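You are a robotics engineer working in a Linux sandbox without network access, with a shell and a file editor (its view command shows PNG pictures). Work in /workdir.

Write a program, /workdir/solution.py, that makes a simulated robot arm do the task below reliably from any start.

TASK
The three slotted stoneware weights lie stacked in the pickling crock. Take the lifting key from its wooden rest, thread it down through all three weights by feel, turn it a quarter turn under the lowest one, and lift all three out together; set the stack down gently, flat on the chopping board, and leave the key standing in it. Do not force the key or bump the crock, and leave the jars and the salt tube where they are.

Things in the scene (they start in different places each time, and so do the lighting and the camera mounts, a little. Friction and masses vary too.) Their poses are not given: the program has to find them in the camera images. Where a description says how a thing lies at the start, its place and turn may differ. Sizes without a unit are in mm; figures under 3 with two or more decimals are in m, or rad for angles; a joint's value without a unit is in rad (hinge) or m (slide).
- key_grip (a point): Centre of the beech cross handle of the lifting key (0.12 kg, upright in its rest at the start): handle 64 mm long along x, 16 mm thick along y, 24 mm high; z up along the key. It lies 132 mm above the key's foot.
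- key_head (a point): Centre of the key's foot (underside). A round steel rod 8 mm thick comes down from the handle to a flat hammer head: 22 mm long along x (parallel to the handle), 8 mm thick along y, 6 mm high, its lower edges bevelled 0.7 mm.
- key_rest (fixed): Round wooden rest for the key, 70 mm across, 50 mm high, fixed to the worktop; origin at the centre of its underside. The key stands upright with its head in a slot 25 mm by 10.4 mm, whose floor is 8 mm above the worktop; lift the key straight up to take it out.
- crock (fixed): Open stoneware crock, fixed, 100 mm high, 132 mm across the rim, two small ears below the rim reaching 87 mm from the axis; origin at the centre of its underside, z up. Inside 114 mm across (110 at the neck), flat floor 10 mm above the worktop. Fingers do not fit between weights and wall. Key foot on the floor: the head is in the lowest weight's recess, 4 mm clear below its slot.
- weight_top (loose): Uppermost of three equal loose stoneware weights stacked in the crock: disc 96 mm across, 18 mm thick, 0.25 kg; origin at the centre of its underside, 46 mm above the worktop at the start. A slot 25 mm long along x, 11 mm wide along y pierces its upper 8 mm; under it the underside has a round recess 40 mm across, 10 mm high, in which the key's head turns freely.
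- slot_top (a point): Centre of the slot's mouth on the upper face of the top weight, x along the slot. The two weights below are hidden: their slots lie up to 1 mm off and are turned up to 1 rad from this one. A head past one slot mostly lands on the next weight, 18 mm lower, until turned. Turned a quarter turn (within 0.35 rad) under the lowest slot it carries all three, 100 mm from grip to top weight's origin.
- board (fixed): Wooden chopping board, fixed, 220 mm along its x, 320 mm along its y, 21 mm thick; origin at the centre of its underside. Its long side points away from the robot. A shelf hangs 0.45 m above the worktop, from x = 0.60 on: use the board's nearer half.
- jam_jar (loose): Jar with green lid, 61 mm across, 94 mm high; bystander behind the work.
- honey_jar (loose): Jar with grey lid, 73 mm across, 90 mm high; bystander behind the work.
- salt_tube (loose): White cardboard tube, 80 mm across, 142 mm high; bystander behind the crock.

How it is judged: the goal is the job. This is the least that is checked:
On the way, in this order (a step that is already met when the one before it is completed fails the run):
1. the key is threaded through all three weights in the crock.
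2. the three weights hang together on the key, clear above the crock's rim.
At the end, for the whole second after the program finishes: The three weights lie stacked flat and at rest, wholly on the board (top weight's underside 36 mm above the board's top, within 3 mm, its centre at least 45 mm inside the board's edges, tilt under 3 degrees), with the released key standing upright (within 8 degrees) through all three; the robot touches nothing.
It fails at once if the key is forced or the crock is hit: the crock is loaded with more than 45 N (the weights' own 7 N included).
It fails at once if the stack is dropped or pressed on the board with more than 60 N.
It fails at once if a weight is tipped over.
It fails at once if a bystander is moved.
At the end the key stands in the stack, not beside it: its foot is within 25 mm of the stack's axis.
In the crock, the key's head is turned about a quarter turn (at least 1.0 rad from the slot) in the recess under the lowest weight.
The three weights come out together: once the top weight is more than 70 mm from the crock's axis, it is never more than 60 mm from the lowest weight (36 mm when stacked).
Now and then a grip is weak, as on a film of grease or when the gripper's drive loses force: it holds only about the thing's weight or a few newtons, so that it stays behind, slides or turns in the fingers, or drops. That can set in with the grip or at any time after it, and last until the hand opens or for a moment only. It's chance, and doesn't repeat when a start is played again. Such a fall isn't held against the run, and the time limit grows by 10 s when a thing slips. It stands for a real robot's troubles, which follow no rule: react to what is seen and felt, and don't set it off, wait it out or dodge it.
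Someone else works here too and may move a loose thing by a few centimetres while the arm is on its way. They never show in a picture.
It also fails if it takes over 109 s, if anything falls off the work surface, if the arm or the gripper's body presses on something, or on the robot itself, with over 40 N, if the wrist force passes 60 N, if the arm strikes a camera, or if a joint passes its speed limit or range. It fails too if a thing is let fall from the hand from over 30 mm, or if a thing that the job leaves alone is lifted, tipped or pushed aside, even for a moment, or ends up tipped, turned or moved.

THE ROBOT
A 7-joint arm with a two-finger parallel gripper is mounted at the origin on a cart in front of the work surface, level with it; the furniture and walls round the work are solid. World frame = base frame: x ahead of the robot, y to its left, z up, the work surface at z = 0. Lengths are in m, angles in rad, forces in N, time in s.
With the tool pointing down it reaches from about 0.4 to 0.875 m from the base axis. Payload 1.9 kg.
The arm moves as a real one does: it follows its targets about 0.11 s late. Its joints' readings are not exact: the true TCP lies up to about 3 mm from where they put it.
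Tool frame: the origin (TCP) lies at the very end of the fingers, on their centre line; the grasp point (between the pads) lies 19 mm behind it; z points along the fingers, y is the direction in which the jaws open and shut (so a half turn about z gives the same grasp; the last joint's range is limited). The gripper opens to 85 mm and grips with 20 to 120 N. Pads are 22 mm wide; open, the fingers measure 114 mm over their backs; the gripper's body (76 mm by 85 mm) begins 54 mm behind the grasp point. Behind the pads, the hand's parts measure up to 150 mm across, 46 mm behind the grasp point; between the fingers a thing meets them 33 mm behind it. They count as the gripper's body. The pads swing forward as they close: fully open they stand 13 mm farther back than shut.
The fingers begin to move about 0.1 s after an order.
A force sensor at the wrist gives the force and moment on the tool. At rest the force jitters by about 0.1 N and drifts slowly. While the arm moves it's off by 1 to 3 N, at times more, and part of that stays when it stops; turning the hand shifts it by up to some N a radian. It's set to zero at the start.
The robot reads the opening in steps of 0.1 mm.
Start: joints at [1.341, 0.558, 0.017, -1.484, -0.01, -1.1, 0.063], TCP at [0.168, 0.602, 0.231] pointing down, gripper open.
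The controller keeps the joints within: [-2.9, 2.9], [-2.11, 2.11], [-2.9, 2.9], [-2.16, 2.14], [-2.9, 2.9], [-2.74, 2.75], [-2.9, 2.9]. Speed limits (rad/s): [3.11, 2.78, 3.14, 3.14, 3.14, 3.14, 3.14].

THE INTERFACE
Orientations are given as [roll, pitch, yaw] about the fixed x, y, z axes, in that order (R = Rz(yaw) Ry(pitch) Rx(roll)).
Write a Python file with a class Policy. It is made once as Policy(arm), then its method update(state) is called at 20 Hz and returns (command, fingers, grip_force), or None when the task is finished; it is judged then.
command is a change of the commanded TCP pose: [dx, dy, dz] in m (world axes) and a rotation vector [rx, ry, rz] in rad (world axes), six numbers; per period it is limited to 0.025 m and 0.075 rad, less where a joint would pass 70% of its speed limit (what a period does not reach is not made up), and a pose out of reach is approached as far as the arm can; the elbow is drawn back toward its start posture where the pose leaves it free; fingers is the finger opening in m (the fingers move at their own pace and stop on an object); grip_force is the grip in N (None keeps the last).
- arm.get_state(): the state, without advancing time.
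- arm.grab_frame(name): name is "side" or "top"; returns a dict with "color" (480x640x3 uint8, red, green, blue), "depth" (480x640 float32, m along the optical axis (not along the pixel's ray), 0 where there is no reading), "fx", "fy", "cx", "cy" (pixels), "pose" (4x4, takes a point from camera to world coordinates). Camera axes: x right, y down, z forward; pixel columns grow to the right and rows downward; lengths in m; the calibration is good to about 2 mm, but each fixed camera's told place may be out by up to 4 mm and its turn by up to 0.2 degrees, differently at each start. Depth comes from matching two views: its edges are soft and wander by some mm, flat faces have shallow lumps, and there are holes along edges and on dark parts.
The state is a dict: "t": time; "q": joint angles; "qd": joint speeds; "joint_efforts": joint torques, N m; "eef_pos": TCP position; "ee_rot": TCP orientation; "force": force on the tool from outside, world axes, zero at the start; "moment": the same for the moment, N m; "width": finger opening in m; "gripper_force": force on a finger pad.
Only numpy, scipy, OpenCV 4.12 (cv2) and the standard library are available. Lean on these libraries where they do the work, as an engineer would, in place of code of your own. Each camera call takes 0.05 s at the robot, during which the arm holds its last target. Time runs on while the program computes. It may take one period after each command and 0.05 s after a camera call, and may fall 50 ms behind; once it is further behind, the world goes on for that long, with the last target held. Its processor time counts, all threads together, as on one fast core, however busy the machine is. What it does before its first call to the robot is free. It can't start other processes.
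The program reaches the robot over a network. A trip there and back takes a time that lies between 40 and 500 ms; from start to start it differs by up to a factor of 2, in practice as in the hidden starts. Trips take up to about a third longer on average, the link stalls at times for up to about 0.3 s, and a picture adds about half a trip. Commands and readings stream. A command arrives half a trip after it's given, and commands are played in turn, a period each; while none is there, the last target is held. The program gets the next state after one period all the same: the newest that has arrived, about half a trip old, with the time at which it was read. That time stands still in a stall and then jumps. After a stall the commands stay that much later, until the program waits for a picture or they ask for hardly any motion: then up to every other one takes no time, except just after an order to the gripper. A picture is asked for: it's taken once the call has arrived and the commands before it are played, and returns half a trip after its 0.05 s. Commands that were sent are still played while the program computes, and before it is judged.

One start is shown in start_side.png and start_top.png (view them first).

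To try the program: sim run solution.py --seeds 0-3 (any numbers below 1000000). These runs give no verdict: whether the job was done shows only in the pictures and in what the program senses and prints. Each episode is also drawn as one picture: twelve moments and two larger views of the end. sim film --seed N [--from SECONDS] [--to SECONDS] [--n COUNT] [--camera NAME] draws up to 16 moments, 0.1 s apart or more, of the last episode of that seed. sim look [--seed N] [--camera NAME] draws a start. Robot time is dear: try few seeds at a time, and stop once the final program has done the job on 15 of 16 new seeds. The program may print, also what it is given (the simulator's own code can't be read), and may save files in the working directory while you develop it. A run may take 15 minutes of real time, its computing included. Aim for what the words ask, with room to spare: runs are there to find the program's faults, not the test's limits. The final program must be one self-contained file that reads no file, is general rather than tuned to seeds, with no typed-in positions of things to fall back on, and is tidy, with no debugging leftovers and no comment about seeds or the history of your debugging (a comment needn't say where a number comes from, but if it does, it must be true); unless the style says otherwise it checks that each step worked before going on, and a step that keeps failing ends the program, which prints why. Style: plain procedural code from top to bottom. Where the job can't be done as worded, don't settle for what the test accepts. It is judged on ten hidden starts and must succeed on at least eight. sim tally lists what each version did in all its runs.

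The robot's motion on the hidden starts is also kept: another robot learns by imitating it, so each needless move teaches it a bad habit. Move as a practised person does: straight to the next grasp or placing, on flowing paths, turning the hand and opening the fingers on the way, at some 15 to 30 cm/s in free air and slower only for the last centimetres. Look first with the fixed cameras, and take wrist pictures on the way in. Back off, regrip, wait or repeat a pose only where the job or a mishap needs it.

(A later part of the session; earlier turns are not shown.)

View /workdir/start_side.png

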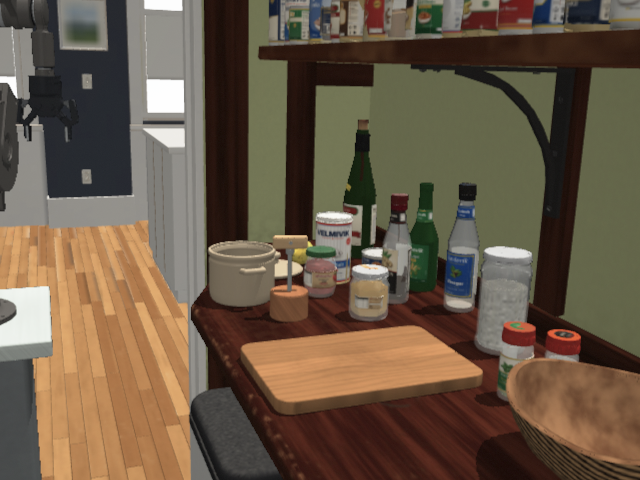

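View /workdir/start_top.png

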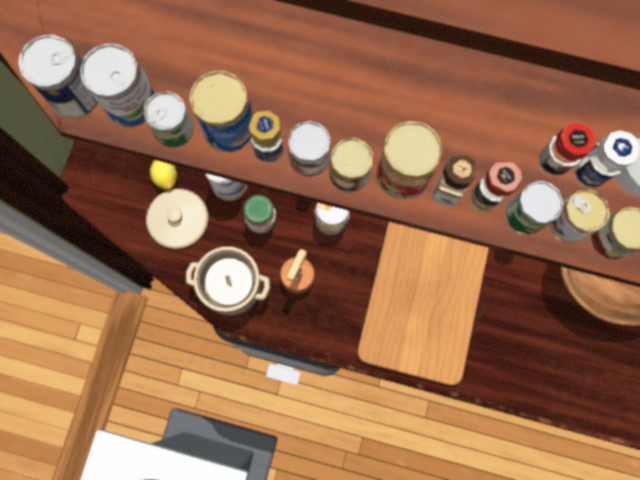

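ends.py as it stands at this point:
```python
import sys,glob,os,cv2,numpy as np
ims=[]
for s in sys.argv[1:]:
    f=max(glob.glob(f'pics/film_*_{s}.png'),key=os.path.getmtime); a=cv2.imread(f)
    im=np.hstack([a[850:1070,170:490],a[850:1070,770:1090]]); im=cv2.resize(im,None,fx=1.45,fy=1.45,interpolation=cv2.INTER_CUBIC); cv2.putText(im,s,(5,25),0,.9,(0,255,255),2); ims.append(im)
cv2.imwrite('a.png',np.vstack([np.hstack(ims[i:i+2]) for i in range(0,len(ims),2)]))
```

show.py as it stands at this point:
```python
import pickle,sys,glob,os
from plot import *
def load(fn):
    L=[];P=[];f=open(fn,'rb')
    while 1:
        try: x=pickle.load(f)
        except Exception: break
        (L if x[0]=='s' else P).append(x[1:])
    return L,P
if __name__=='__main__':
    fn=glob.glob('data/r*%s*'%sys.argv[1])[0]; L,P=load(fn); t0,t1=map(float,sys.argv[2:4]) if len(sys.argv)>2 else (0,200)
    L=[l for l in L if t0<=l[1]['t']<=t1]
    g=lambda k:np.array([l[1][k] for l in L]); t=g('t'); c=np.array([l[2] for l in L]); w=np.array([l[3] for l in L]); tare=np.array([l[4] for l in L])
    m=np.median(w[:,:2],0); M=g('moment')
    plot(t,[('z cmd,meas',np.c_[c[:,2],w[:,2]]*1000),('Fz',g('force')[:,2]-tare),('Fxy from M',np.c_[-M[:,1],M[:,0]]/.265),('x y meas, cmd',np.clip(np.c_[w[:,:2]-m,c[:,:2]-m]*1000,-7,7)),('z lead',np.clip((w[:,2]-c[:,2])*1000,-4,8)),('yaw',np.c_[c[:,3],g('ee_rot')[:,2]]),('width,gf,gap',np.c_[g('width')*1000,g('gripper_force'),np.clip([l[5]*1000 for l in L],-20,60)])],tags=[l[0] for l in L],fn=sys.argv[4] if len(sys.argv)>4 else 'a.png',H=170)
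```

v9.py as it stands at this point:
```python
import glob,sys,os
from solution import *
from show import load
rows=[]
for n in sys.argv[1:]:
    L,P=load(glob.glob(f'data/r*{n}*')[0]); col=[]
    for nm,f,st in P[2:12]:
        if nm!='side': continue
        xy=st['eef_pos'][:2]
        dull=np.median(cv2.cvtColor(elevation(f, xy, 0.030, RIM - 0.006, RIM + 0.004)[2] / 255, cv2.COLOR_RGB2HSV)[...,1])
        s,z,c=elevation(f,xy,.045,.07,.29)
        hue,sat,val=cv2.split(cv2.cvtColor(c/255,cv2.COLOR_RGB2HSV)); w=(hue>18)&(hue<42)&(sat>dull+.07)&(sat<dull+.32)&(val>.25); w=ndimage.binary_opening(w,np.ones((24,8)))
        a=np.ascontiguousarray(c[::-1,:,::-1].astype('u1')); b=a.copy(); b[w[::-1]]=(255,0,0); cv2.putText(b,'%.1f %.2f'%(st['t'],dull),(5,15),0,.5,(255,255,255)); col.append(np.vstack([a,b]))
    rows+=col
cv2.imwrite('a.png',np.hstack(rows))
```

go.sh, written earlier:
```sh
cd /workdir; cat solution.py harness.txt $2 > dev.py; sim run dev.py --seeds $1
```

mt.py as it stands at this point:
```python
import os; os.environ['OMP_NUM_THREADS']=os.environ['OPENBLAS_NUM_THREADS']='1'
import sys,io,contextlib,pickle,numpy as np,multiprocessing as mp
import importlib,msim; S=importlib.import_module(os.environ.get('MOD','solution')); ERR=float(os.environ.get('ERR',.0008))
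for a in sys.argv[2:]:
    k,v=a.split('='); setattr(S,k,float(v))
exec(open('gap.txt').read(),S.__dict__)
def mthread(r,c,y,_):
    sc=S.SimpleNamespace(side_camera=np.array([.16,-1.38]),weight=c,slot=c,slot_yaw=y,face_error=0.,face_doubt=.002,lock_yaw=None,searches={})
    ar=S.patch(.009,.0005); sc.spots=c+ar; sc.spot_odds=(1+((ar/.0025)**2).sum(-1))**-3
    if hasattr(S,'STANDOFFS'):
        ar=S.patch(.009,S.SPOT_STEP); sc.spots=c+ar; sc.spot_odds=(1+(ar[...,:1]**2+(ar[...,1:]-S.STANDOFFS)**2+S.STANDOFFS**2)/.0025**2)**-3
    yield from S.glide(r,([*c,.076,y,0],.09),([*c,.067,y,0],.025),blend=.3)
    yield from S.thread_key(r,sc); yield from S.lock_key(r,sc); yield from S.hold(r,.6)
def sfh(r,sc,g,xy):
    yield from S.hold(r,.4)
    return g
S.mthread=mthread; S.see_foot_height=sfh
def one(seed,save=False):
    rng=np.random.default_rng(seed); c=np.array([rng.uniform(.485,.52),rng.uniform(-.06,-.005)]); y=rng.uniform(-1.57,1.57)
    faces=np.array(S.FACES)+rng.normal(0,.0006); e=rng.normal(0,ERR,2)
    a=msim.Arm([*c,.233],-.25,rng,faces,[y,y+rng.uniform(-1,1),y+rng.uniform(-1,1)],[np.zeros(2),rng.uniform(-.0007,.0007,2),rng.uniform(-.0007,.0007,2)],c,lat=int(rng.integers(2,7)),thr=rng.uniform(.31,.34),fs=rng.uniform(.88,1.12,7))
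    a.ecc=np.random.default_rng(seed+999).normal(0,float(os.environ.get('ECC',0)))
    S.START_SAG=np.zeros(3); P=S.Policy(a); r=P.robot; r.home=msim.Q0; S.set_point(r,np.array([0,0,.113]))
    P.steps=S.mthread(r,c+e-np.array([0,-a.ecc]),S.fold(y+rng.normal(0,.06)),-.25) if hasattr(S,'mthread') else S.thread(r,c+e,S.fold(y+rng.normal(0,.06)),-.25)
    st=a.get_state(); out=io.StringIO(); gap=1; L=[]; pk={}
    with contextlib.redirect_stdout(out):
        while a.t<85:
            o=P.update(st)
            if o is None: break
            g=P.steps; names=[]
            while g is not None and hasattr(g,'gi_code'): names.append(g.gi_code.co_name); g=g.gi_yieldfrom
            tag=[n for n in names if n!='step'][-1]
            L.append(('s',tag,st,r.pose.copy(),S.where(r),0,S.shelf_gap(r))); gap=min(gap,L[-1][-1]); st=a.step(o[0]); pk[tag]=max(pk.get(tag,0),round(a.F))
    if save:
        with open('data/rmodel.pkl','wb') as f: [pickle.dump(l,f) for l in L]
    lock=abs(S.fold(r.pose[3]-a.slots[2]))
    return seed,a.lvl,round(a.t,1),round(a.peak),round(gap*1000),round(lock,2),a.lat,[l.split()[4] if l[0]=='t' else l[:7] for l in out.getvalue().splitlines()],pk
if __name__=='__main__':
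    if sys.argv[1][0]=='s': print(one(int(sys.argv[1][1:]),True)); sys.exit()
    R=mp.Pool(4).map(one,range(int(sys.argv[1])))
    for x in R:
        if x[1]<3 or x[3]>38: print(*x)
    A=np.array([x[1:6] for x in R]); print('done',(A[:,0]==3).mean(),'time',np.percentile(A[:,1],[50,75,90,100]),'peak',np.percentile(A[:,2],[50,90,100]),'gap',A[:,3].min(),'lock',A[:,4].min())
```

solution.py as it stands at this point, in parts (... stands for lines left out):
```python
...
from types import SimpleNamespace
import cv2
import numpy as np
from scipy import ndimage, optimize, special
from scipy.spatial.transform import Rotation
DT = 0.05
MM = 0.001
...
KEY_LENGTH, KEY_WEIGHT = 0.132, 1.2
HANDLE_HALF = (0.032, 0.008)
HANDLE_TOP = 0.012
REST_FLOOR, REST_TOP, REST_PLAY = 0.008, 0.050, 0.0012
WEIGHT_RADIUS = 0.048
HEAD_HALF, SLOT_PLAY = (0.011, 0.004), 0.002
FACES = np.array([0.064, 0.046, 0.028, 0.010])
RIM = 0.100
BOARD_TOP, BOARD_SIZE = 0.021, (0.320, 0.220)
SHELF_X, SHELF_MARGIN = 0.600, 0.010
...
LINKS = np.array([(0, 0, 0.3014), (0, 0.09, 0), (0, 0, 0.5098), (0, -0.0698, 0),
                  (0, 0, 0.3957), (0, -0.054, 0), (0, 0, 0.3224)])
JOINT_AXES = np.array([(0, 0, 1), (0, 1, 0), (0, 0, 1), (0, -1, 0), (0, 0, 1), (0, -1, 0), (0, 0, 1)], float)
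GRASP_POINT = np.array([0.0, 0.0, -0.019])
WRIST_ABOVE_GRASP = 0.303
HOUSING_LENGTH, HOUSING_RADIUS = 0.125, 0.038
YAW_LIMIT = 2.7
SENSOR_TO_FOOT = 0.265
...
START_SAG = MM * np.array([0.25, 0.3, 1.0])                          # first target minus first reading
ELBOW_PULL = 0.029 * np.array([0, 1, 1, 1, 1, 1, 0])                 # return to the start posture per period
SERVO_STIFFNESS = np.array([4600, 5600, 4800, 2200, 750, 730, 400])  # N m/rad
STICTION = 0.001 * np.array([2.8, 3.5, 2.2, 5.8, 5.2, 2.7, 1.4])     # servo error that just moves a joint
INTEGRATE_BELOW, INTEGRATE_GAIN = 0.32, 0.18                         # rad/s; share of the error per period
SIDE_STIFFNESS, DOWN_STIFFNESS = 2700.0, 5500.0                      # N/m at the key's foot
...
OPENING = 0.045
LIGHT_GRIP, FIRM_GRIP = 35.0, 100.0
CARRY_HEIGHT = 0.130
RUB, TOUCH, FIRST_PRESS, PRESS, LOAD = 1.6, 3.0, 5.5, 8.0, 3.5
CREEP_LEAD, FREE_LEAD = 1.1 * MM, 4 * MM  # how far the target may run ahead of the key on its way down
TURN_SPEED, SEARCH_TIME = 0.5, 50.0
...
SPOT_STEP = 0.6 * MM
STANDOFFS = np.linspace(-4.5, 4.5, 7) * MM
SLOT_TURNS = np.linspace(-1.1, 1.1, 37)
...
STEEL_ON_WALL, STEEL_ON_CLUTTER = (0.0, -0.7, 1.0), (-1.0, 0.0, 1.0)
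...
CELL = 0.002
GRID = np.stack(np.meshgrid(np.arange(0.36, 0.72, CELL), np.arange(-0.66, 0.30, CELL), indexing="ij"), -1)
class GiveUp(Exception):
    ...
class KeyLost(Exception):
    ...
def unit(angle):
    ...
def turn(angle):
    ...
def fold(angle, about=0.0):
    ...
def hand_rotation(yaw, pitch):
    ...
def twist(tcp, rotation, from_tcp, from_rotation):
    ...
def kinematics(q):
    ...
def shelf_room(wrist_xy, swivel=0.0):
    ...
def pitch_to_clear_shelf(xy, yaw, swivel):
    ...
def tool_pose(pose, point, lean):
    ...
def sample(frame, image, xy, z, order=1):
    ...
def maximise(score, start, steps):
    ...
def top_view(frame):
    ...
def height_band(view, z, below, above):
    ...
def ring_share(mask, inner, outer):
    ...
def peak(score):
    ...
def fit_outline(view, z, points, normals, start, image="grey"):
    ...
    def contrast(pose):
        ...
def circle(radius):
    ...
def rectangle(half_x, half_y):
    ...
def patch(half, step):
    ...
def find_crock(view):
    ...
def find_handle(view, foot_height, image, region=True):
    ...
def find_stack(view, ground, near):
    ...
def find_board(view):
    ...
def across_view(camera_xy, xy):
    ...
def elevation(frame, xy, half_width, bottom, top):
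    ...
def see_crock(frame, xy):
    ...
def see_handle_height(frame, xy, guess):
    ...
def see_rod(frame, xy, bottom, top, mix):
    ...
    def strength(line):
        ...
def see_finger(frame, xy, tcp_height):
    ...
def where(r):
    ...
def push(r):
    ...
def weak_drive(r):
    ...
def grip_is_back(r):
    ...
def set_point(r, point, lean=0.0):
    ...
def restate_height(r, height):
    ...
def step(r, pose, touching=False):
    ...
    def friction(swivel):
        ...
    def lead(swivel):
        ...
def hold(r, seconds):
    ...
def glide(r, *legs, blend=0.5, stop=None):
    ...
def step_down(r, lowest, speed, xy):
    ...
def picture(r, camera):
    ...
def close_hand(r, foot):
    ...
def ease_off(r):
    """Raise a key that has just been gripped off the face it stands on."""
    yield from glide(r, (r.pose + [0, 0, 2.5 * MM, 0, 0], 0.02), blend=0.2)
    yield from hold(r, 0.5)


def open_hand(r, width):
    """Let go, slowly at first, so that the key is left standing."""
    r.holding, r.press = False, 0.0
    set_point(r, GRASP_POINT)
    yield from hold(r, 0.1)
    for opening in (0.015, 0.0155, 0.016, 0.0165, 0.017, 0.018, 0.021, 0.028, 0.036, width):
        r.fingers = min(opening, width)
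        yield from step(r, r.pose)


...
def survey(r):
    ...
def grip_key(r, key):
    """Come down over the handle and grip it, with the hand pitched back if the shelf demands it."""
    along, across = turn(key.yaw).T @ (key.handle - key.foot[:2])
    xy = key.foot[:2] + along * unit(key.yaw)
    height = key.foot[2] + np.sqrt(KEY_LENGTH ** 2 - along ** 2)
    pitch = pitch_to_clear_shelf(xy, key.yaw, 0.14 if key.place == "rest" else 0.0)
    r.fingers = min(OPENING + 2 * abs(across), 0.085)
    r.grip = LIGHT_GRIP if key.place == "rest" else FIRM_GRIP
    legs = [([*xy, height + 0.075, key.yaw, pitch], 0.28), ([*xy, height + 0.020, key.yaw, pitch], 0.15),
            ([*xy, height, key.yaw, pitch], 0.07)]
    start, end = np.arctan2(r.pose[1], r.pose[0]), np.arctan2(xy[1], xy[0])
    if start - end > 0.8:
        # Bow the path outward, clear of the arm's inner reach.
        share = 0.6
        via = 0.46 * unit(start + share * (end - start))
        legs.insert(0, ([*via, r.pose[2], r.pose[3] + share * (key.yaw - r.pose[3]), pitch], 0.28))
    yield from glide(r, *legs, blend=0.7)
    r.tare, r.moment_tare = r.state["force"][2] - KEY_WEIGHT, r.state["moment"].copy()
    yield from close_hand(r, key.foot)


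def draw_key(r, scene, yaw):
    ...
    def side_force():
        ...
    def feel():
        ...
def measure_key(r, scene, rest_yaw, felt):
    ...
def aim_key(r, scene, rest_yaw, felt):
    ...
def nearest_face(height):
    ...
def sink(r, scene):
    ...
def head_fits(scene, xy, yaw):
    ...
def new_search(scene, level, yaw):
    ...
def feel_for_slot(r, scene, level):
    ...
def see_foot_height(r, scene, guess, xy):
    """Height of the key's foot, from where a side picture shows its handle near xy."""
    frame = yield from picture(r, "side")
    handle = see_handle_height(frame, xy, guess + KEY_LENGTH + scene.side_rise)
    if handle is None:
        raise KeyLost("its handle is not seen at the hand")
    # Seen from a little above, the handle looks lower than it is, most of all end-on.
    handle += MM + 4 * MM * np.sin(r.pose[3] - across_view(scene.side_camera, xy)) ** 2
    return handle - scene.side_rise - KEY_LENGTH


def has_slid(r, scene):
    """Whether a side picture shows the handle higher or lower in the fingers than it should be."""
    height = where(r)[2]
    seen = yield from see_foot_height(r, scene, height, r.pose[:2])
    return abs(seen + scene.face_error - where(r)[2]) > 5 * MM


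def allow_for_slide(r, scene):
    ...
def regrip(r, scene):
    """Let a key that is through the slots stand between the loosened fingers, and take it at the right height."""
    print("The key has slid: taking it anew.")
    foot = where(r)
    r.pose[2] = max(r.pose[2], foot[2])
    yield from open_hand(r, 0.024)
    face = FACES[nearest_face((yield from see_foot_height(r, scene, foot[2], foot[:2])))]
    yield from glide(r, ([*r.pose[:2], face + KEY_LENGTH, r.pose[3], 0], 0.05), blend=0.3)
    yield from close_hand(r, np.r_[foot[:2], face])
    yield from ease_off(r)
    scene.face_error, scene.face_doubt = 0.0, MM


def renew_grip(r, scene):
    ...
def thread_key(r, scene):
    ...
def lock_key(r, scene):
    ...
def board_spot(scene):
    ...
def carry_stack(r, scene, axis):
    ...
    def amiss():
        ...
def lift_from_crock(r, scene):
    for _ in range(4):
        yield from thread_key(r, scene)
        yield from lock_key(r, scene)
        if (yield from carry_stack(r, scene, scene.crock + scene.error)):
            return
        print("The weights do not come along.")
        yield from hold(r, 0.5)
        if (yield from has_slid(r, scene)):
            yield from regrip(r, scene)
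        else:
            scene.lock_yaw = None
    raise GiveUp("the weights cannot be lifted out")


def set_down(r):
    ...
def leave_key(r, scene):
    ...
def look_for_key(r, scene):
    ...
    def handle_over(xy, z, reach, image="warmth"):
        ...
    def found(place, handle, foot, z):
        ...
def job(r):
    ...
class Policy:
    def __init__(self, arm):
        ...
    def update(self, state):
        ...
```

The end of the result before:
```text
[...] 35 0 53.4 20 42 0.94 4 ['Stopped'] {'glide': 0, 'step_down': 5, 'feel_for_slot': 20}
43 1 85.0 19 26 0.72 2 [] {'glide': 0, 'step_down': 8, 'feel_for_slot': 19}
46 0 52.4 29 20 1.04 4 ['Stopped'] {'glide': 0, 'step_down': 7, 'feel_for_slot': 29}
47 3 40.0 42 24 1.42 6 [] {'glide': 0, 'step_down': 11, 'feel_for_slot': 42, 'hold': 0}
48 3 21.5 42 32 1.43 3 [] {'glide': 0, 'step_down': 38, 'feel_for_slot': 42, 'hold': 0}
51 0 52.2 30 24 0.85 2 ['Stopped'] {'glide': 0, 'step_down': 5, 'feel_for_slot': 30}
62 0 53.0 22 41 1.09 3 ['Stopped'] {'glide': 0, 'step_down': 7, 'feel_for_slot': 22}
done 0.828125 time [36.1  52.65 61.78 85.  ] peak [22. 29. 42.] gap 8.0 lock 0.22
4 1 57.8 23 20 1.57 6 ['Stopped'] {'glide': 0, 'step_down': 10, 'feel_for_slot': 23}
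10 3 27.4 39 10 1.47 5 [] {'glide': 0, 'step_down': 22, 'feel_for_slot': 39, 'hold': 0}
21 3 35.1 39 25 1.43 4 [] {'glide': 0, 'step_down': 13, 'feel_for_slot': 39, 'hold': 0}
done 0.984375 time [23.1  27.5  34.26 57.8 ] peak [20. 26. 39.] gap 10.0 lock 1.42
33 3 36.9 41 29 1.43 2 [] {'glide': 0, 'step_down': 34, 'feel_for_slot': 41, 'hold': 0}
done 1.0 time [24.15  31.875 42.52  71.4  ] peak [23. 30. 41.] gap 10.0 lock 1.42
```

```bash
cd /workdir && sed -i 's/np.array(\[0,-a.ecc\])/np.array([0,a.ecc])/' mt.py; for m in solution sole; do echo == $m; MOD=$m ECC=.0025 ERR=.0008 python3 mt.py 96;  done
```

```text
== solution
8 3 21.6 50 51 1.43 2 [] {'glide': 0, 'step_down': 26, 'feel_for_slot': 50, 'hold': 0}
20 2 77.4 24 35 0.54 5 ['Stopped'] {'glide': 0, 'step_down': 13, 'feel_for_slot': 24}
21 2 67.7 24 20 1.24 4 ['Stopped'] {'glide': 0, 'step_down': 13, 'feel_for_slot': 24}
35 2 78.4 18 40 0.19 4 ['Stopped'] {'glide': 0, 'step_down': 6, 'feel_for_slot': 18}
46 0 52.5 27 22 1.04 4 ['Stopped'] {'glide': 0, 'step_down': 11, 'feel_for_slot': 27}
51 0 52.4 31 20 0.85 2 ['Stopped'] {'glide': 0, 'step_down': 13, 'feel_for_slot': 31}
60 1 85.0 28 32 1.28 4 [] {'glide': 0, 'step_down': 7, 'feel_for_slot': 28}
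70 2 79.5 21 37 1.48 5 ['Stopped'] {'glide': 0, 'step_down': 21, 'feel_for_slot': 21}
75 1 55.4 34 36 1.19 4 ['Stopped'] {'glide': 0, 'step_down': 9, 'feel_for_slot': 34}
95 1 61.1 29 36 0.36 3 ['Stopped'] {'glide': 0, 'step_down': 14, 'feel_for_slot': 29}
done 0.90625 time [28.35  42.925 66.85  85.   ] peak [21. 30. 50.] gap 4.0 lock 0.19
== sole
69 3 33.1 43 20 1.43 2 [] {'glide': 0, 'step_down': 34, 'feel_for_slot': 43, 'hold': 0}
75 1 55.4 28 34 1.19 4 ['Stopped'] {'glide': 0, 'step_down': 8, 'feel_for_slot': 28}
done 0.9895833333333334 time [25.65  32.725 46.9   64.3  ] peak [21. 31. 43.] gap 4.0 lock 1.19
```

```bash
cd /workdir && cp sole.py solution.py && awk 'length>120{print FILENAME": "FNR}' solution.py; sed -n 14,66p solution.py; sed -n '/^def head_fits/,/^def see_foot/p' solution.py; sim run solution.py --seeds 103,110-114; python3 ends.py 103 110 111 112 113 114
```

View /workdir/a.png

```text

DT = 0.05
MM = 0.001

# The things. FACES are the heights on which the key's foot can stand in the crock.
KEY_LENGTH, KEY_WEIGHT = 0.132, 1.2
HANDLE_HALF = (0.032, 0.008)
HANDLE_TOP = 0.012
REST_FLOOR, REST_TOP, REST_PLAY = 0.008, 0.050, 0.0012
WEIGHT_RADIUS = 0.048
HEAD_HALF, SLOT_PLAY = (0.011, 0.004), 0.002
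FACES = np.array([0.064, 0.046, 0.028, 0.010])
RIM = 0.100
BOARD_TOP, BOARD_SIZE = 0.021, (0.320, 0.220)
SHELF_X, SHELF_MARGIN = 0.600, 0.010

# The arm's geometry. The wrist housing is a cylinder that sticks out to the left of the hand.
LINKS = np.array([(0, 0, 0.3014), (0, 0.09, 0), (0, 0, 0.5098), (0, -0.0698, 0),
                  (0, 0, 0.3957), (0, -0.054, 0), (0, 0, 0.3224)])
JOINT_AXES = np.array([(0, 0, 1), (0, 1, 0), (0, 0, 1), (0, -1, 0), (0, 0, 1), (0, -1, 0), (0, 0, 1)], float)
GRASP_POINT = np.array([0.0, 0.0, -0.019])
WRIST_ABOVE_GRASP = 0.303
HOUSING_LENGTH, HOUSING_RADIUS = 0.125, 0.038
YAW_LIMIT = 2.7
SENSOR_TO_FOOT = 0.265

# The arm's behaviour, identified from logged motions.
START_SAG = MM * np.array([0.25, 0.3, 1.0])                          # first target minus first reading
ELBOW_PULL = 0.029 * np.array([0, 1, 1, 1, 1, 1, 0])                 # return to the start posture per period
SERVO_STIFFNESS = np.array([4600, 5600, 4800, 2200, 750, 730, 400])  # N m/rad
STICTION = 0.001 * np.array([2.8, 3.5, 2.2, 5.8, 5.2, 2.7, 1.4])     # servo error that just moves a joint
INTEGRATE_BELOW, INTEGRATE_GAIN = 0.32, 0.18                         # rad/s; share of the error per period
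SIDE_STIFFNESS, DOWN_STIFFNESS = 2700.0, 5500.0                      # N/m at the key's foot

# The work.
OPENING = 0.045
LIGHT_GRIP, FIRM_GRIP = 35.0, 100.0
CARRY_HEIGHT = 0.130
RUB, TOUCH, FIRST_PRESS, PRESS, LOAD = 1.6, 3.0, 5.5, 8.0, 3.5
CREEP_LEAD, FREE_LEAD = 1.1 * MM, 4 * MM  # how far the target may run ahead of the key on its way down
TURN_SPEED, SEARCH_TIME = 0.5, 50.0

# The search keeps odds on where a slot's centre lies, how far the foot of a key that is rolled in the fingers
# stands off the hand's axis, and how far the slot is turned from the one seen on top.
SPOT_STEP = 0.6 * MM
STANDOFFS = np.linspace(-4.5, 4.5, 7) * MM
SLOT_TURNS = np.linspace(-1.1, 1.1, 37)

# Mixes of red, green and blue in which the steel rod is brighter than what lies behind it.
STEEL_ON_WALL, STEEL_ON_CLUTTER = (0.0, -0.7, 1.0), (-1.0, 0.0, 1.0)

# Where the top pictures are searched: the strip of worktop in front of the robot.
CELL = 0.002
def head_fits(scene, xy, yaw):
    """For every spot, standoff and turn of the slot: how surely the head drops in at xy and yaw."""
    off = (scene.spots - xy) @ turn(yaw)
    along, across = abs(off[..., :1, None]), abs(off[..., 1:] - STANDOFFS)[..., None]
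    askew = abs(yaw - scene.slot_yaw - SLOT_TURNS)
    overlap = np.maximum(along + HEAD_HALF[1] * askew, across + HEAD_HALF[0] * askew)
    return special.expit((SLOT_PLAY - overlap) / (0.3 * MM))


def new_search(scene, level, yaw):
    """The two ends of the turning, the farther one first, and the odds to start with."""
    reach = SLOT_TURNS[-1] if level else 0.25
    ends = sorted([scene.slot_yaw + reach, scene.slot_yaw - reach], key=lambda end: -abs(end - yaw))
    turn_odds = np.ones(len(SLOT_TURNS)) if level else (1 + (SLOT_TURNS / 0.15) ** 2) ** -2
    odds = ndimage.gaussian_filter(scene.spot_odds, (1.2, 1.2, 0.4))[..., None] * turn_odds
    standoff = np.average(STANDOFFS, weights=odds.sum((0, 1, 3)))
    spot = scene.slot + standoff * unit(yaw + np.pi / 2)
    return SimpleNamespace(ends=ends, odds=odds, spot=spot, standoff=standoff, seconds=0.0)


def feel_for_slot(r, scene, level):
    """Turn the key to and fro on a weight under a light press, until it drops into the slot.

    Wherever the head is held up, the slot is unlikely to be; each pass goes to the likeliest spot left.
    False if the hand sinks although the press stays on: then it is sliding down the handle.
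    """
    search = scene.searches.setdefault(level, new_search(scene, level, r.pose[3]))
    landing = surface = where(r)[2]
    restate_height(r, surface)
    r.press, pressing = FIRST_PRESS, 0.0
    aim, trim = r.pose[:2], np.zeros(2)
    fits = head_fits(scene, where(r)[:2], r.state["ee_rot"][2])
    while where(r)[2] > surface - 0.5 * MM or push(r) > TOUCH:
        if surface < landing - 2.5 * MM or weak_drive(r):
            return False
        if search.seconds > SEARCH_TIME:
            raise GiveUp(f"the key finds no way through weight {level + 1}")
        foot, force = where(r), push(r)
        if force > TOUCH:
            surface += 0.3 * (foot[2] - surface)
            fits = head_fits(scene, foot[:2], r.state["ee_rot"][2])
            search.odds *= 1 - 0.25 * r.fresh * fits
        else:
            force -= DOWN_STIFFNESS * max(foot[2] - surface, 0)
        pressing, search.seconds = pressing + DT, search.seconds + DT
        if r.fresh and pressing > 0.4:
            r.press = min(r.press + 0.05 * (PRESS - force), 6 * PRESS)
            trim += 0.04 * (aim - foot[:2])

        end = np.clip(search.ends[0], -YAW_LIMIT, YAW_LIMIT)
        way = np.sign(end - r.pose[3])
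        yaw = r.pose[3] + way * TURN_SPEED * DT
        if way * (end - yaw) <= 0:
            search.ends = [search.ends[1], end + 0.04 * way]
            i, j, k = peak(ndimage.gaussian_filter(search.odds.sum(3), (1.3, 1.3, 0.4)))
            search.spot, search.standoff = scene.spots[i, j], STANDOFFS[k]
        aim = aim + np.clip(search.spot - search.standoff * unit(yaw + np.pi / 2) - aim, -0.3 * MM, 0.3 * MM)
        yield from step(r, [*(aim + trim), surface, yaw, 0], touching=True)

    r.press -= PRESS
    r.pose[2] -= PRESS / DOWN_STIFFNESS
    odds = search.odds * fits
    scene.spot_odds = odds.sum(3) / odds.sum()
    scene.slot = np.tensordot(scene.spot_odds.sum(2), scene.spots, 2)
    scene.slot -= scene.spot_odds.sum((0, 1)) @ STANDOFFS * unit(r.pose[3] + np.pi / 2)
    if level == 0:
        scene.slot_yaw += np.average(SLOT_TURNS, weights=odds.sum((0, 1, 2)))
    return True


def see_foot_height(r, scene, guess, xy):
seed 103: ran (60.56 s, 0.12 s of it while the program computed)
  peaks (forces smoothed over 0.04 s; joint_speed as a share of its limit): {'wrist_N': 40.78, 'joint_speed': 0.36}
  printed:
    The key has slid: taking it anew.
    The key has slid: taking it anew.
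    The key has slid: taking it anew.
seed 110: ran (36.5 s, 0.13 s of it while the program computed)
  peaks (forces smoothed over 0.04 s; joint_speed as a share of its limit): {'wrist_N': 11.42, 'joint_speed': 0.32}
seed 111: ran (35.38 s, 0.12 s of it while the program computed)
  peaks (forces smoothed over 0.04 s; joint_speed as a share of its limit): {'wrist_N': 16.75, 'joint_speed': 0.34}
seed 112: ran (39.69 s, 0.09 s of it while the program computed)
  peaks (forces smoothed over 0.04 s; joint_speed as a share of its limit): {'wrist_N': 23.13, 'joint_speed': 0.4}
seed 113: ran (37.43 s, 0.45 s of it while the program computed)
  peaks (forces smoothed over 0.04 s; joint_speed as a share of its limit): {'wrist_N': 14.24, 'joint_speed': 0.6}
  printed:
    Looking for the key: it is not seen standing upright in the stack.
    Stopped: the key cannot be reached without touching the shelf.
seed 114: ran (35.87 s, 0.08 s of it while the program computed)
  peaks (forces smoothed over 0.04 s; joint_speed as a share of its limit): {'wrist_N': 12.05, 'joint_speed': 0.32}
seed 103 drawn, picture: /workdir/pics/film_67_103.png
seed 110 drawn, picture: /workdir/pics/film_67_110.png
seed 111 drawn, picture: /workdir/pics/film_67_111.png
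seed 112 drawn, picture: /workdir/pics/film_67_112.png
seed 113 drawn, picture: /workdir/pics/film_67_113.png
seed 114 drawn, picture: /workdir/pics/film_67_114.png
6 run
```

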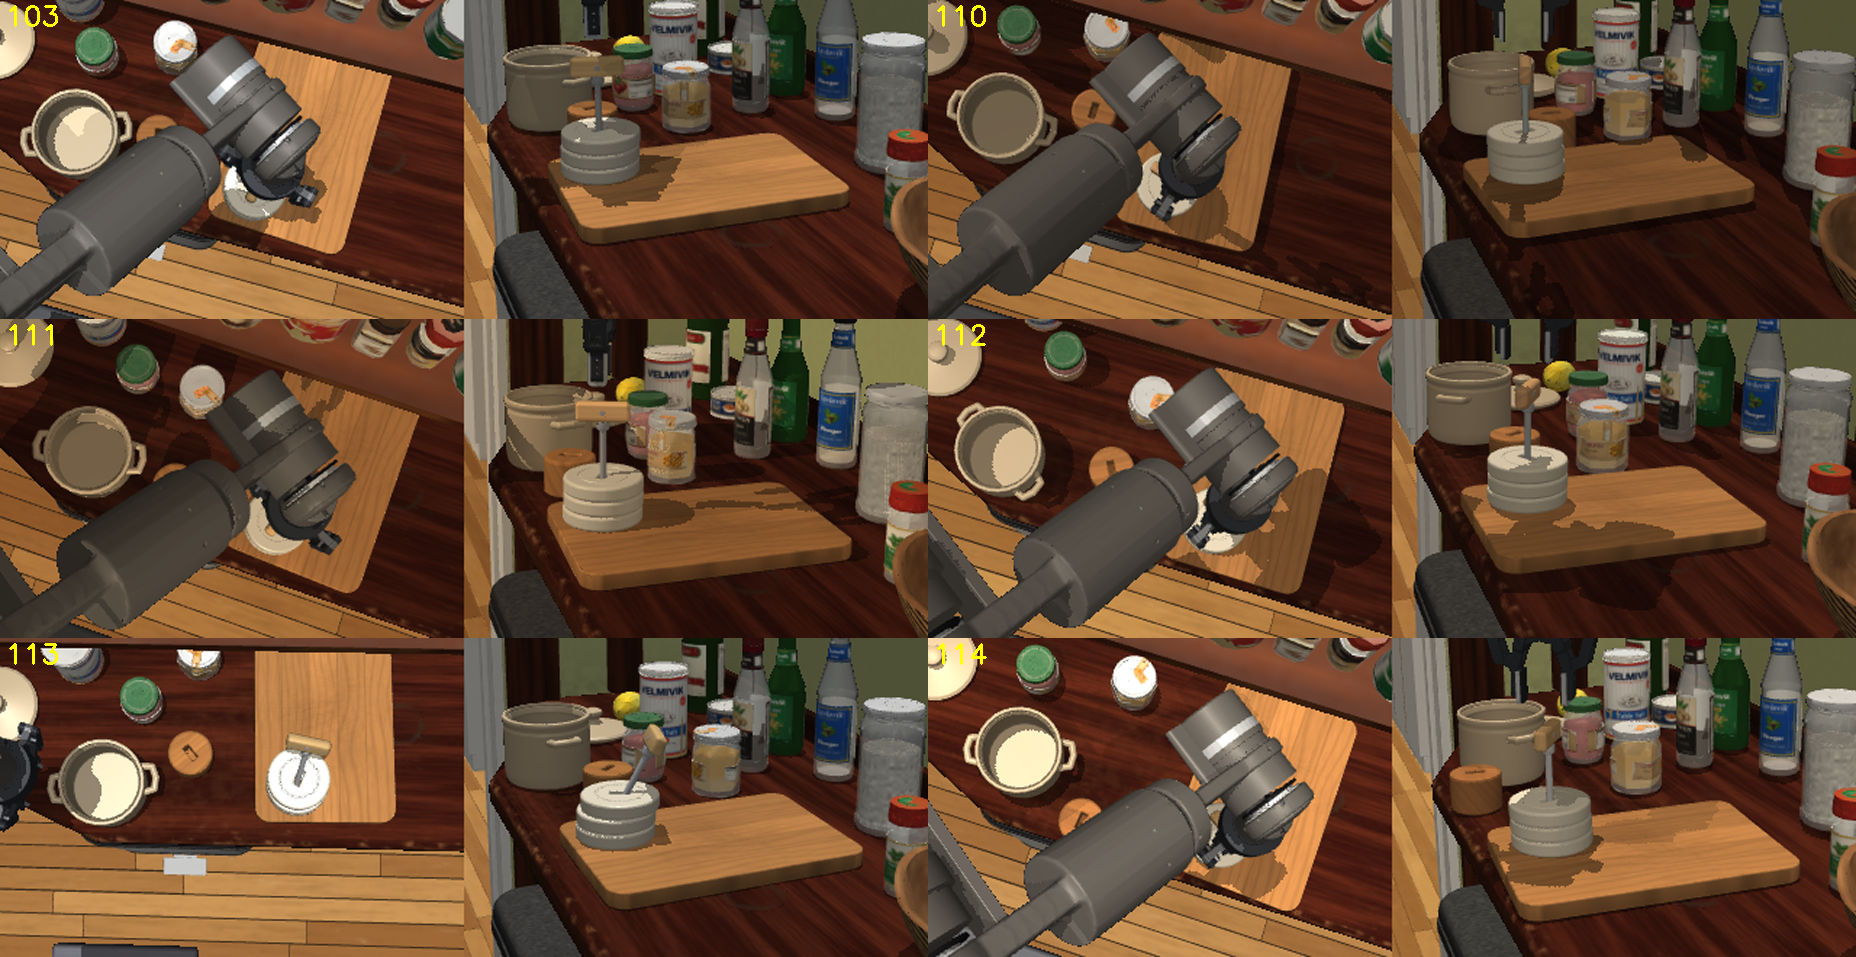

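```bash
cd /workdir && sim film --seed 113 --from 29.5 --to 33.5 --n 16; cat > dbg.txt <<'E'

_sf=see_foot_height
def see_foot_height(r,scene,guess,xy):
    v=yield from _sf(r,scene,guess,xy); print('seen',round(r.state['t'],1),round(v*1000,1),'where',round(where(r)[2]*1000,1),'fe',round(scene.face_error*1000,1),'yaw',round(r.pose[3],2),'pt',np.round(r.point*1000,1)); return v
E
bash go.sh 103,113 dbg.txt
```

```text
picture: /workdir/pics/part_3_113.png
seed 103: ran (55.58 s, 0.2 s of it while the program computed)
  peaks (forces smoothed over 0.04 s; joint_speed as a share of its limit): {'wrist_N': 25.07, 'joint_speed': 0.36}
  printed:
    /workdir/data/r27579684.pkl
    seen 43.3 14.0 where 11.1 fe -0.2 yaw 0.96 pt [ -5.    0.  113.5]
seed 113: ran (34.28 s, 0.08 s of it while the program computed)
  peaks (forces smoothed over 0.04 s; joint_speed as a share of its limit): {'wrist_N': 14.31, 'joint_speed': 0.6}
  printed:
    /workdir/data/r27579498.pkl
    seen 23.0 13.0 where 12.0 fe 0.3 yaw -0.27 pt [ -7.8   0.  113.3]
seed 103 drawn, picture: /workdir/pics/film_69_103.png
seed 113 drawn, picture: /workdir/pics/film_69_113.png
2 run
```

```bash
cd /workdir && python3 show.py 27579498 27 35 b.png; python3 -c "
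import cv2,numpy as np
a=cv2.imread('pics/part_3_113.png'); print(a.shape)
H,W=a.shape[0]//4,a.shape[1]//4
c=[cv2.resize(a[i*H+int(H*.3):i*H+int(H*.78),j*W+int(W*.3):j*W+int(W*.58)],(220,290),interpolation=cv2.INTER_CUBIC) for i in range(4) for j in range(4)]
cv2.imwrite('c.png',np.vstack([np.hstack(c[:8]),np.hstack(c[8:])]))"; python3 v9.py 27579684 27579498; python3 - <<'E'
from solution import *
from show import load
import glob,os
for fn in sorted(glob.glob('data/r[0-9]*'),key=os.path.getmtime)[-32:]:
    L,P=load(fn)
    S=[l for l in L if l[0].startswith('set_dow')]
    if not S or not L[-1][0].startswith(('leave','pict')) : continue
    l=S[-1]; R=Rotation.from_euler('xyz',l[1]['ee_rot']); up=-R.apply([0,0,1]); n=unit(l[2][3]+np.pi/2)
    f=P[-1][1]; 
    print(fn[6:14],'yaw %.2f'%l[2][3],'tilt across %.3f along %.3f'%(up[:2]@n,up[:2]@unit(l[2][3])),'Fpk %.0f'%max(x[1]['force'][2]-x[4] for x in L if x[1]['t']>=l[1]['t']), np.round(see_rod(f,l[2][:2],.087,.133,STEEL_ON_CLUTTER),3))
E
```

View /workdir/c.png

View /workdir/b.png

View /workdir/a.png

```text
(900, 1200, 3)
```

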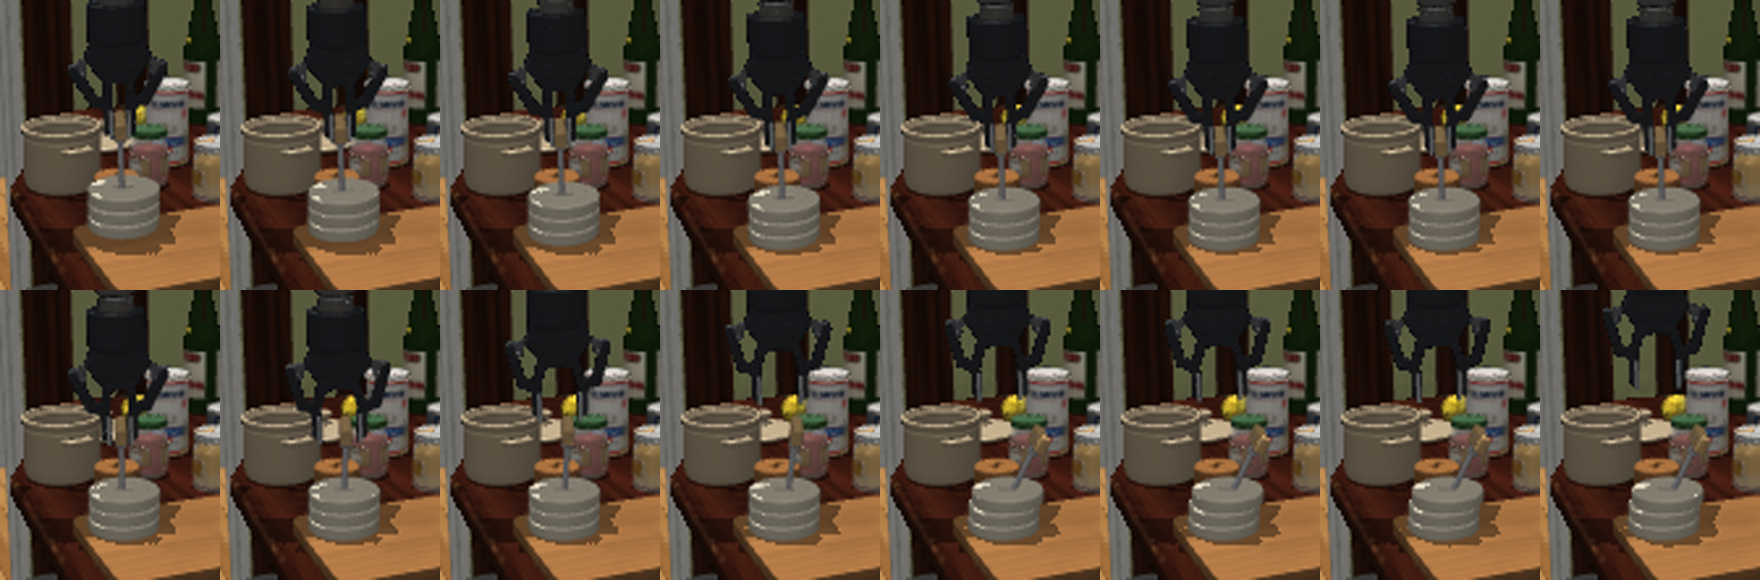

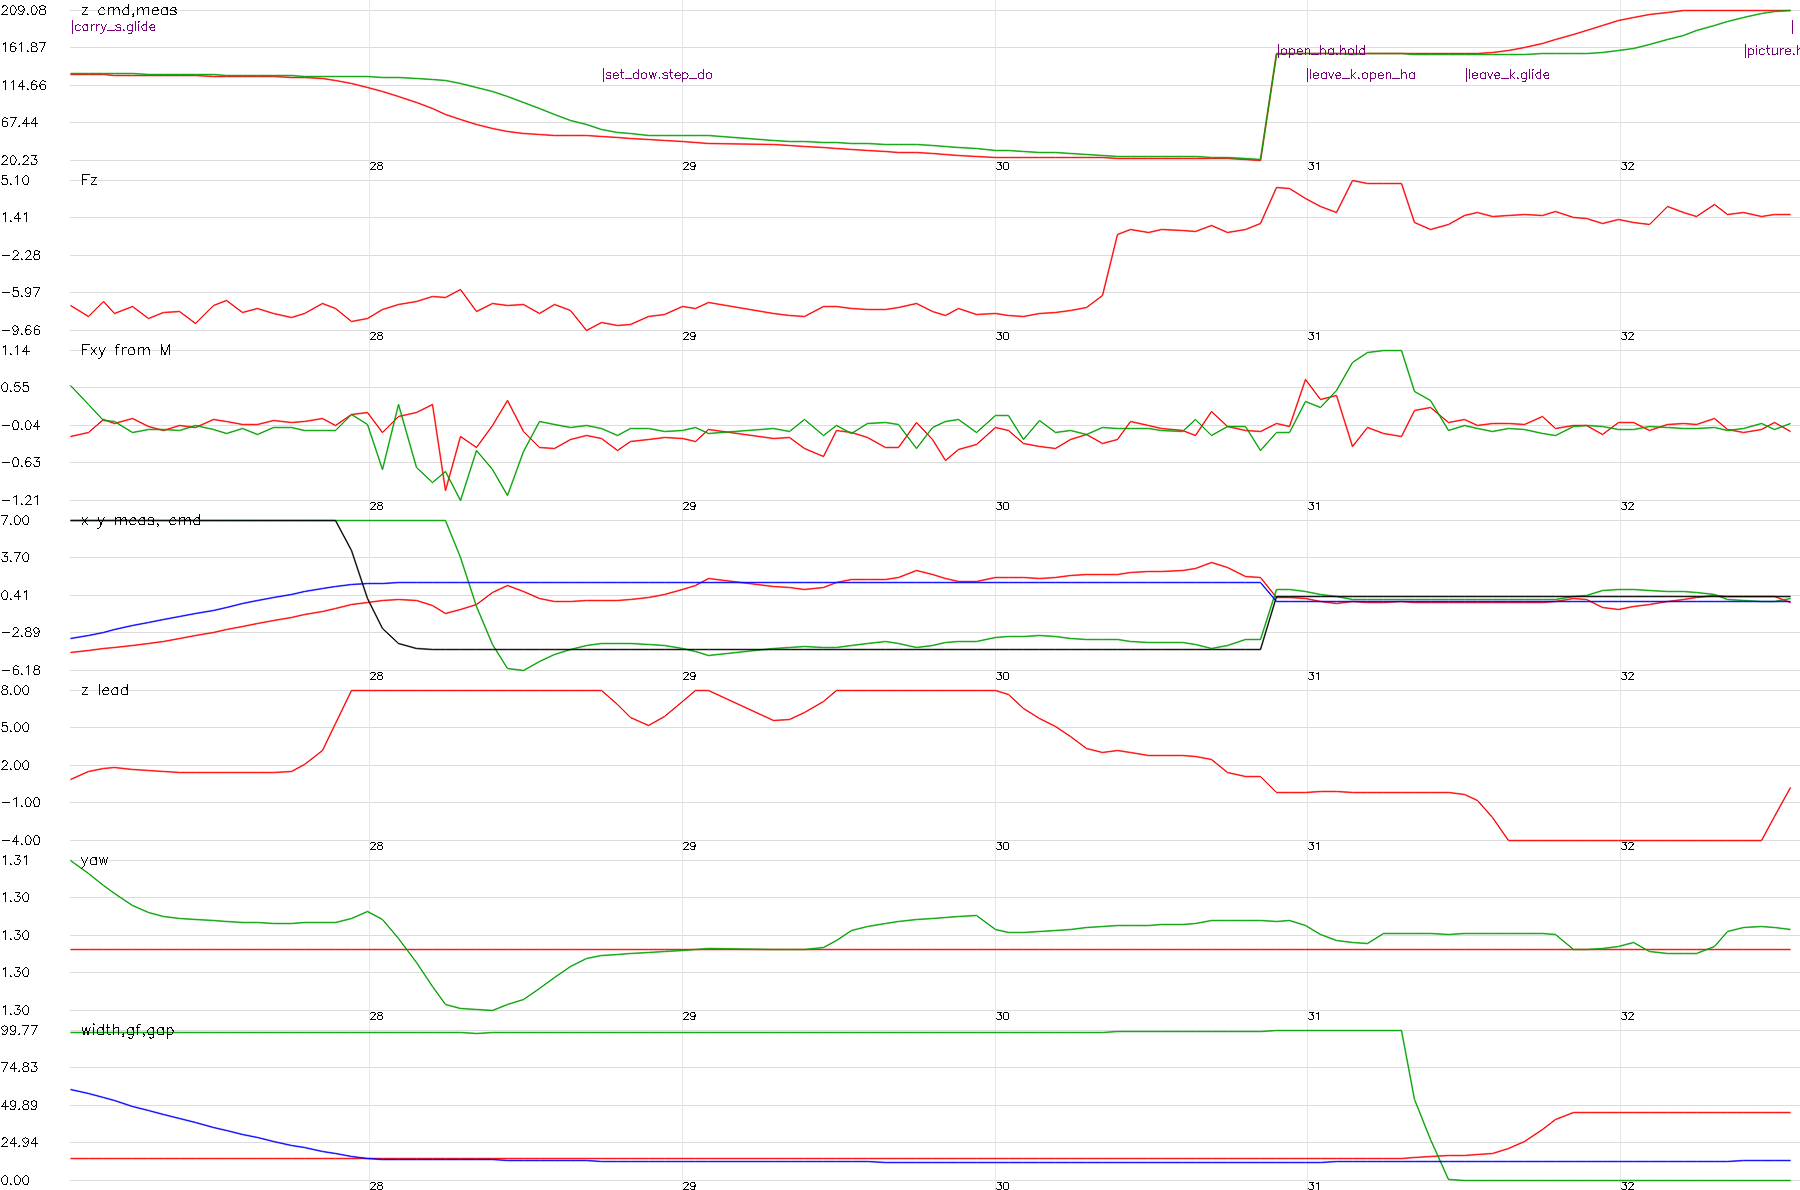

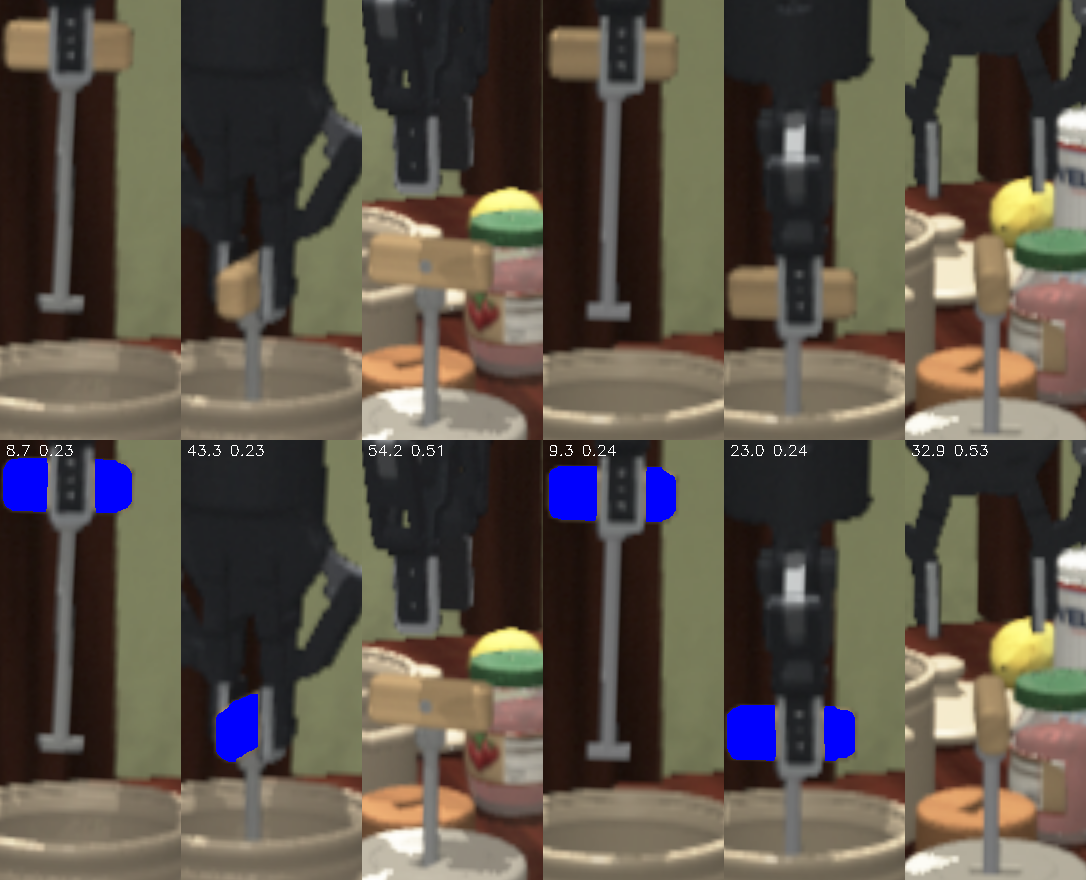

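```bash
cd /workdir && python3 - <<'E'
from solution import *
from show import load
import glob,os
for fn in sorted(glob.glob('data/r[0-9]*'),key=os.path.getmtime)[-34:]:
    L,P=load(fn)
    S=[l for l in L if l[0].startswith('set_dow')]
    if not S or P[-1][0]!='side' or 'model' in fn: continue
    l=S[-1]; R=Rotation.from_euler('xyz',l[1]['ee_rot']); up=-R.apply([0,0,1]); n=unit(l[2][3]+np.pi/2)
    f=P[-1][1]; rod=see_rod(f,l[2][:2],.087,.133,STEEL_ON_CLUTTER)
    print(fn[6:14],'yaw %.2f'%l[2][3],'hand tilt across %.3f'%(up[:2]@n),'Fpk %.0f'%max(x[1]['force'][2]-x[4] for x in L if x[1]['t']>=l[1]['t']), rod is not None and np.round(rod,3))
E
```

```text
22812847 yaw 1.04 hand tilt across 0.001 Fpk 24 [-0.002  0.   ]
22810567 yaw 0.25 hand tilt across -0.000 Fpk 25 [-0.001  0.   ]
22852172 yaw 1.41 hand tilt across 0.000 Fpk 13 [-0.002 -0.019]
23262326 yaw 1.53 hand tilt across 0.001 Fpk 6 [-0.005  0.   ]
23262200 yaw -0.79 hand tilt across 0.000 Fpk 19 [-0.001  0.   ]
23262238 yaw 1.89 hand tilt across 0.000 Fpk 12 [-0.004 -0.016]
23581770 yaw 1.89 hand tilt across 0.026 Fpk 11 [-0.004 -0.016]
23582028 yaw 1.51 hand tilt across 0.001 Fpk 17 [-0.001 -0.001]
23668151 yaw 0.97 hand tilt across 0.000 Fpk 10 [ 0.001 -0.   ]
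23761221 yaw 1.95 hand tilt across 0.001 Fpk 13 [-0.002  0.   ]
23828241 yaw 0.66 hand tilt across 0.004 Fpk 14 [-0.003  0.   ]
23956774 yaw 0.48 hand tilt across 0.001 Fpk 17 [-0.001  0.   ]
24023955 yaw 0.64 hand tilt across 0.006 Fpk 13 [-0.005  0.041]
24254538 yaw 1.01 hand tilt across 0.000 Fpk 14 [-0.004  0.029]
24334227 yaw 0.14 hand tilt across 0.001 Fpk 4 [0.002 0.   ]
24584213 yaw -0.91 hand tilt across -0.004 Fpk 20 [-0.004  0.018]
24584674 yaw 1.12 hand tilt across 0.001 Fpk 16 [-0.001  0.   ]
24643634 yaw 0.91 hand tilt across 0.000 Fpk 23 [-0.003  0.   ]
24800678 yaw 1.97 hand tilt across 0.002 Fpk 11 [-0.004 -0.024]
24970942 yaw 1.10 hand tilt across -0.000 Fpk 10 [-0.002  0.014]
25024514 yaw 1.34 hand tilt across 0.000 Fpk 11 [-0.002  0.014]
26248712 yaw -0.54 hand tilt across 0.000 Fpk 21 [-0.009  0.   ]
26613099 yaw -0.39 hand tilt across 0.000 Fpk 24 [-0.008  0.   ]
26722766 yaw 2.00 hand tilt across 0.014 Fpk 14 [-0.001 -0.   ]
27579498 yaw 1.30 hand tilt across 0.022 Fpk 5 [-0.005 -0.   ]
27579684 yaw -0.61 hand tilt across 0.000 Fpk 27 [-0.009  0.   ]
```

```bash
cd /workdir && cp solution.py sol_v8.py && python3 - <<'E'
s=open('solution.py').read()
def rep(a,b):
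    global s
    assert s.count(a)==1,(a,s.count(a))
    s=s.replace(a,b)
rep('''    """Let go, slowly at first, so that the key is left standing."""''','''    """Let go so slowly that a leaning key follows the finger upright and is not set rocking."""''')
rep('''    for opening in (0.015, 0.0155, 0.016, 0.0165, 0.017, 0.018, 0.021, 0.028, 0.036, width):
        r.fingers = min(opening, width)
        yield from step(r, r.pose)
''','''    for r.fingers in (*np.arange(0.015, min(width, 0.028), 0.0006), width):
        yield from step(r, r.pose)
''')
rep("handle += MM + 4 * MM * np.sin(","handle += 4 * MM * np.sin(")
rep("    # Seen from a little above, the handle looks lower than it is, most of all end-on.\n","    # Seen end-on from a little above, the handle's near end hides the far one and looks lower.\n")
rep("- where(r)[2]) > 5 * MM","- where(r)[2]) > 5.5 * MM")
rep('''    """Raise a key that has just been gripped off the face it stands on."""
    yield from glide(r, (r.pose + [0, 0, 2.5 * MM, 0, 0], 0.02), blend=0.2)
    yield from hold(r, 0.5)
''','''    """Raise a key that has just been gripped off the face it stands on, and only then grip it firmly."""
    yield from glide(r, (r.pose + [0, 0, 2.5 * MM, 0, 0], 0.02), blend=0.2)
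    yield from hold(r, 0.2)
    r.grip = FIRM_GRIP
    yield from hold(r, 0.8)
''')
rep('''0.05), blend=0.3)
    yield from close_hand(r, np.r_[foot[:2], face])''','''0.05), blend=0.3)
    yield from hold(r, 0.2)
    r.grip = LIGHT_GRIP
    yield from close_hand(r, np.r_[foot[:2], face])''')
rep('r.grip = LIGHT_GRIP if key.place == "rest" else FIRM_GRIP','r.grip = FIRM_GRIP if key.place == "outside" else LIGHT_GRIP')
rep('''        if (yield from has_slid(r, scene)):
            yield from regrip(r, scene)
        else:
            scene.lock_yaw = None
''','''        if not (yield from has_slid(r, scene)):
            scene.lock_yaw = None
            yield from thread_key(r, scene)
        yield from regrip(r, scene)
''')
rep('print("The key has slid: taking it anew.")','print("Taking the key anew.")')
open('solution.py','w').write(s)
E
cat > tilt.txt <<'E'

_sd=carry_stack
def carry_stack(r,scene,axis):
    global SHELF_MARGIN
    SHELF_MARGIN+=.007
    return (yield from _sd(r,scene,axis))
_lk=leave_key
def leave_key(r,scene):
    up=-Rotation.from_euler('xyz',r.state['ee_rot']).apply([0,0,1]); print('tilt',np.round(up[:2]@turn(r.pose[3]),3)); foot=r.pose[:2]
    try: yield from _lk(r,scene)
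    except KeyLost: print('LOST')
    for i in range(5):
        f=yield from picture(r,'side'); print(see_rod(f,foot,.087,.133,STEEL_ON_CLUTTER))
E
cat sol_v8.py harness.txt tilt.txt > dev_old.py; sim run dev_old.py --seeds 113; bash go.sh 113 tilt.txt
```

```text
seed 113: ran (36.83 s, 0.27 s of it while the program computed)
  peaks (forces smoothed over 0.04 s; joint_speed as a share of its limit): {'wrist_N': 15.23, 'joint_speed': 0.6}
  printed:
    /workdir/data/r27773708.pkl
    tilt [-0.07   0.035]
    LOST
    [0.02038536 0.40585131]
    [0.0204876 0.4006356]
    [0.02037851 0.40615213]
    [0.02045375 0.40411397]
    [0.02036836 0.40689735]
seed 113 drawn, picture: /workdir/pics/film_70_113.png
1 run
seed 113: ran (46.37 s, 0.1 s of it while the program computed)
  peaks (forces smoothed over 0.04 s; joint_speed as a share of its limit): {'wrist_N': 16.41, 'joint_speed': 0.6}
  printed:
    /workdir/data/r27846772.pkl
    tilt [-0.034  0.038]
    [ 0.00069052 -0.01895435]
    [ 0.000642   -0.01813837]
    [ 0.00056838 -0.01666584]
    [ 0.00049889 -0.01554714]
    [3.46944695e-17 0.00000000e+00]
seed 113 drawn, picture: /workdir/pics/film_71_113.png
1 run
```

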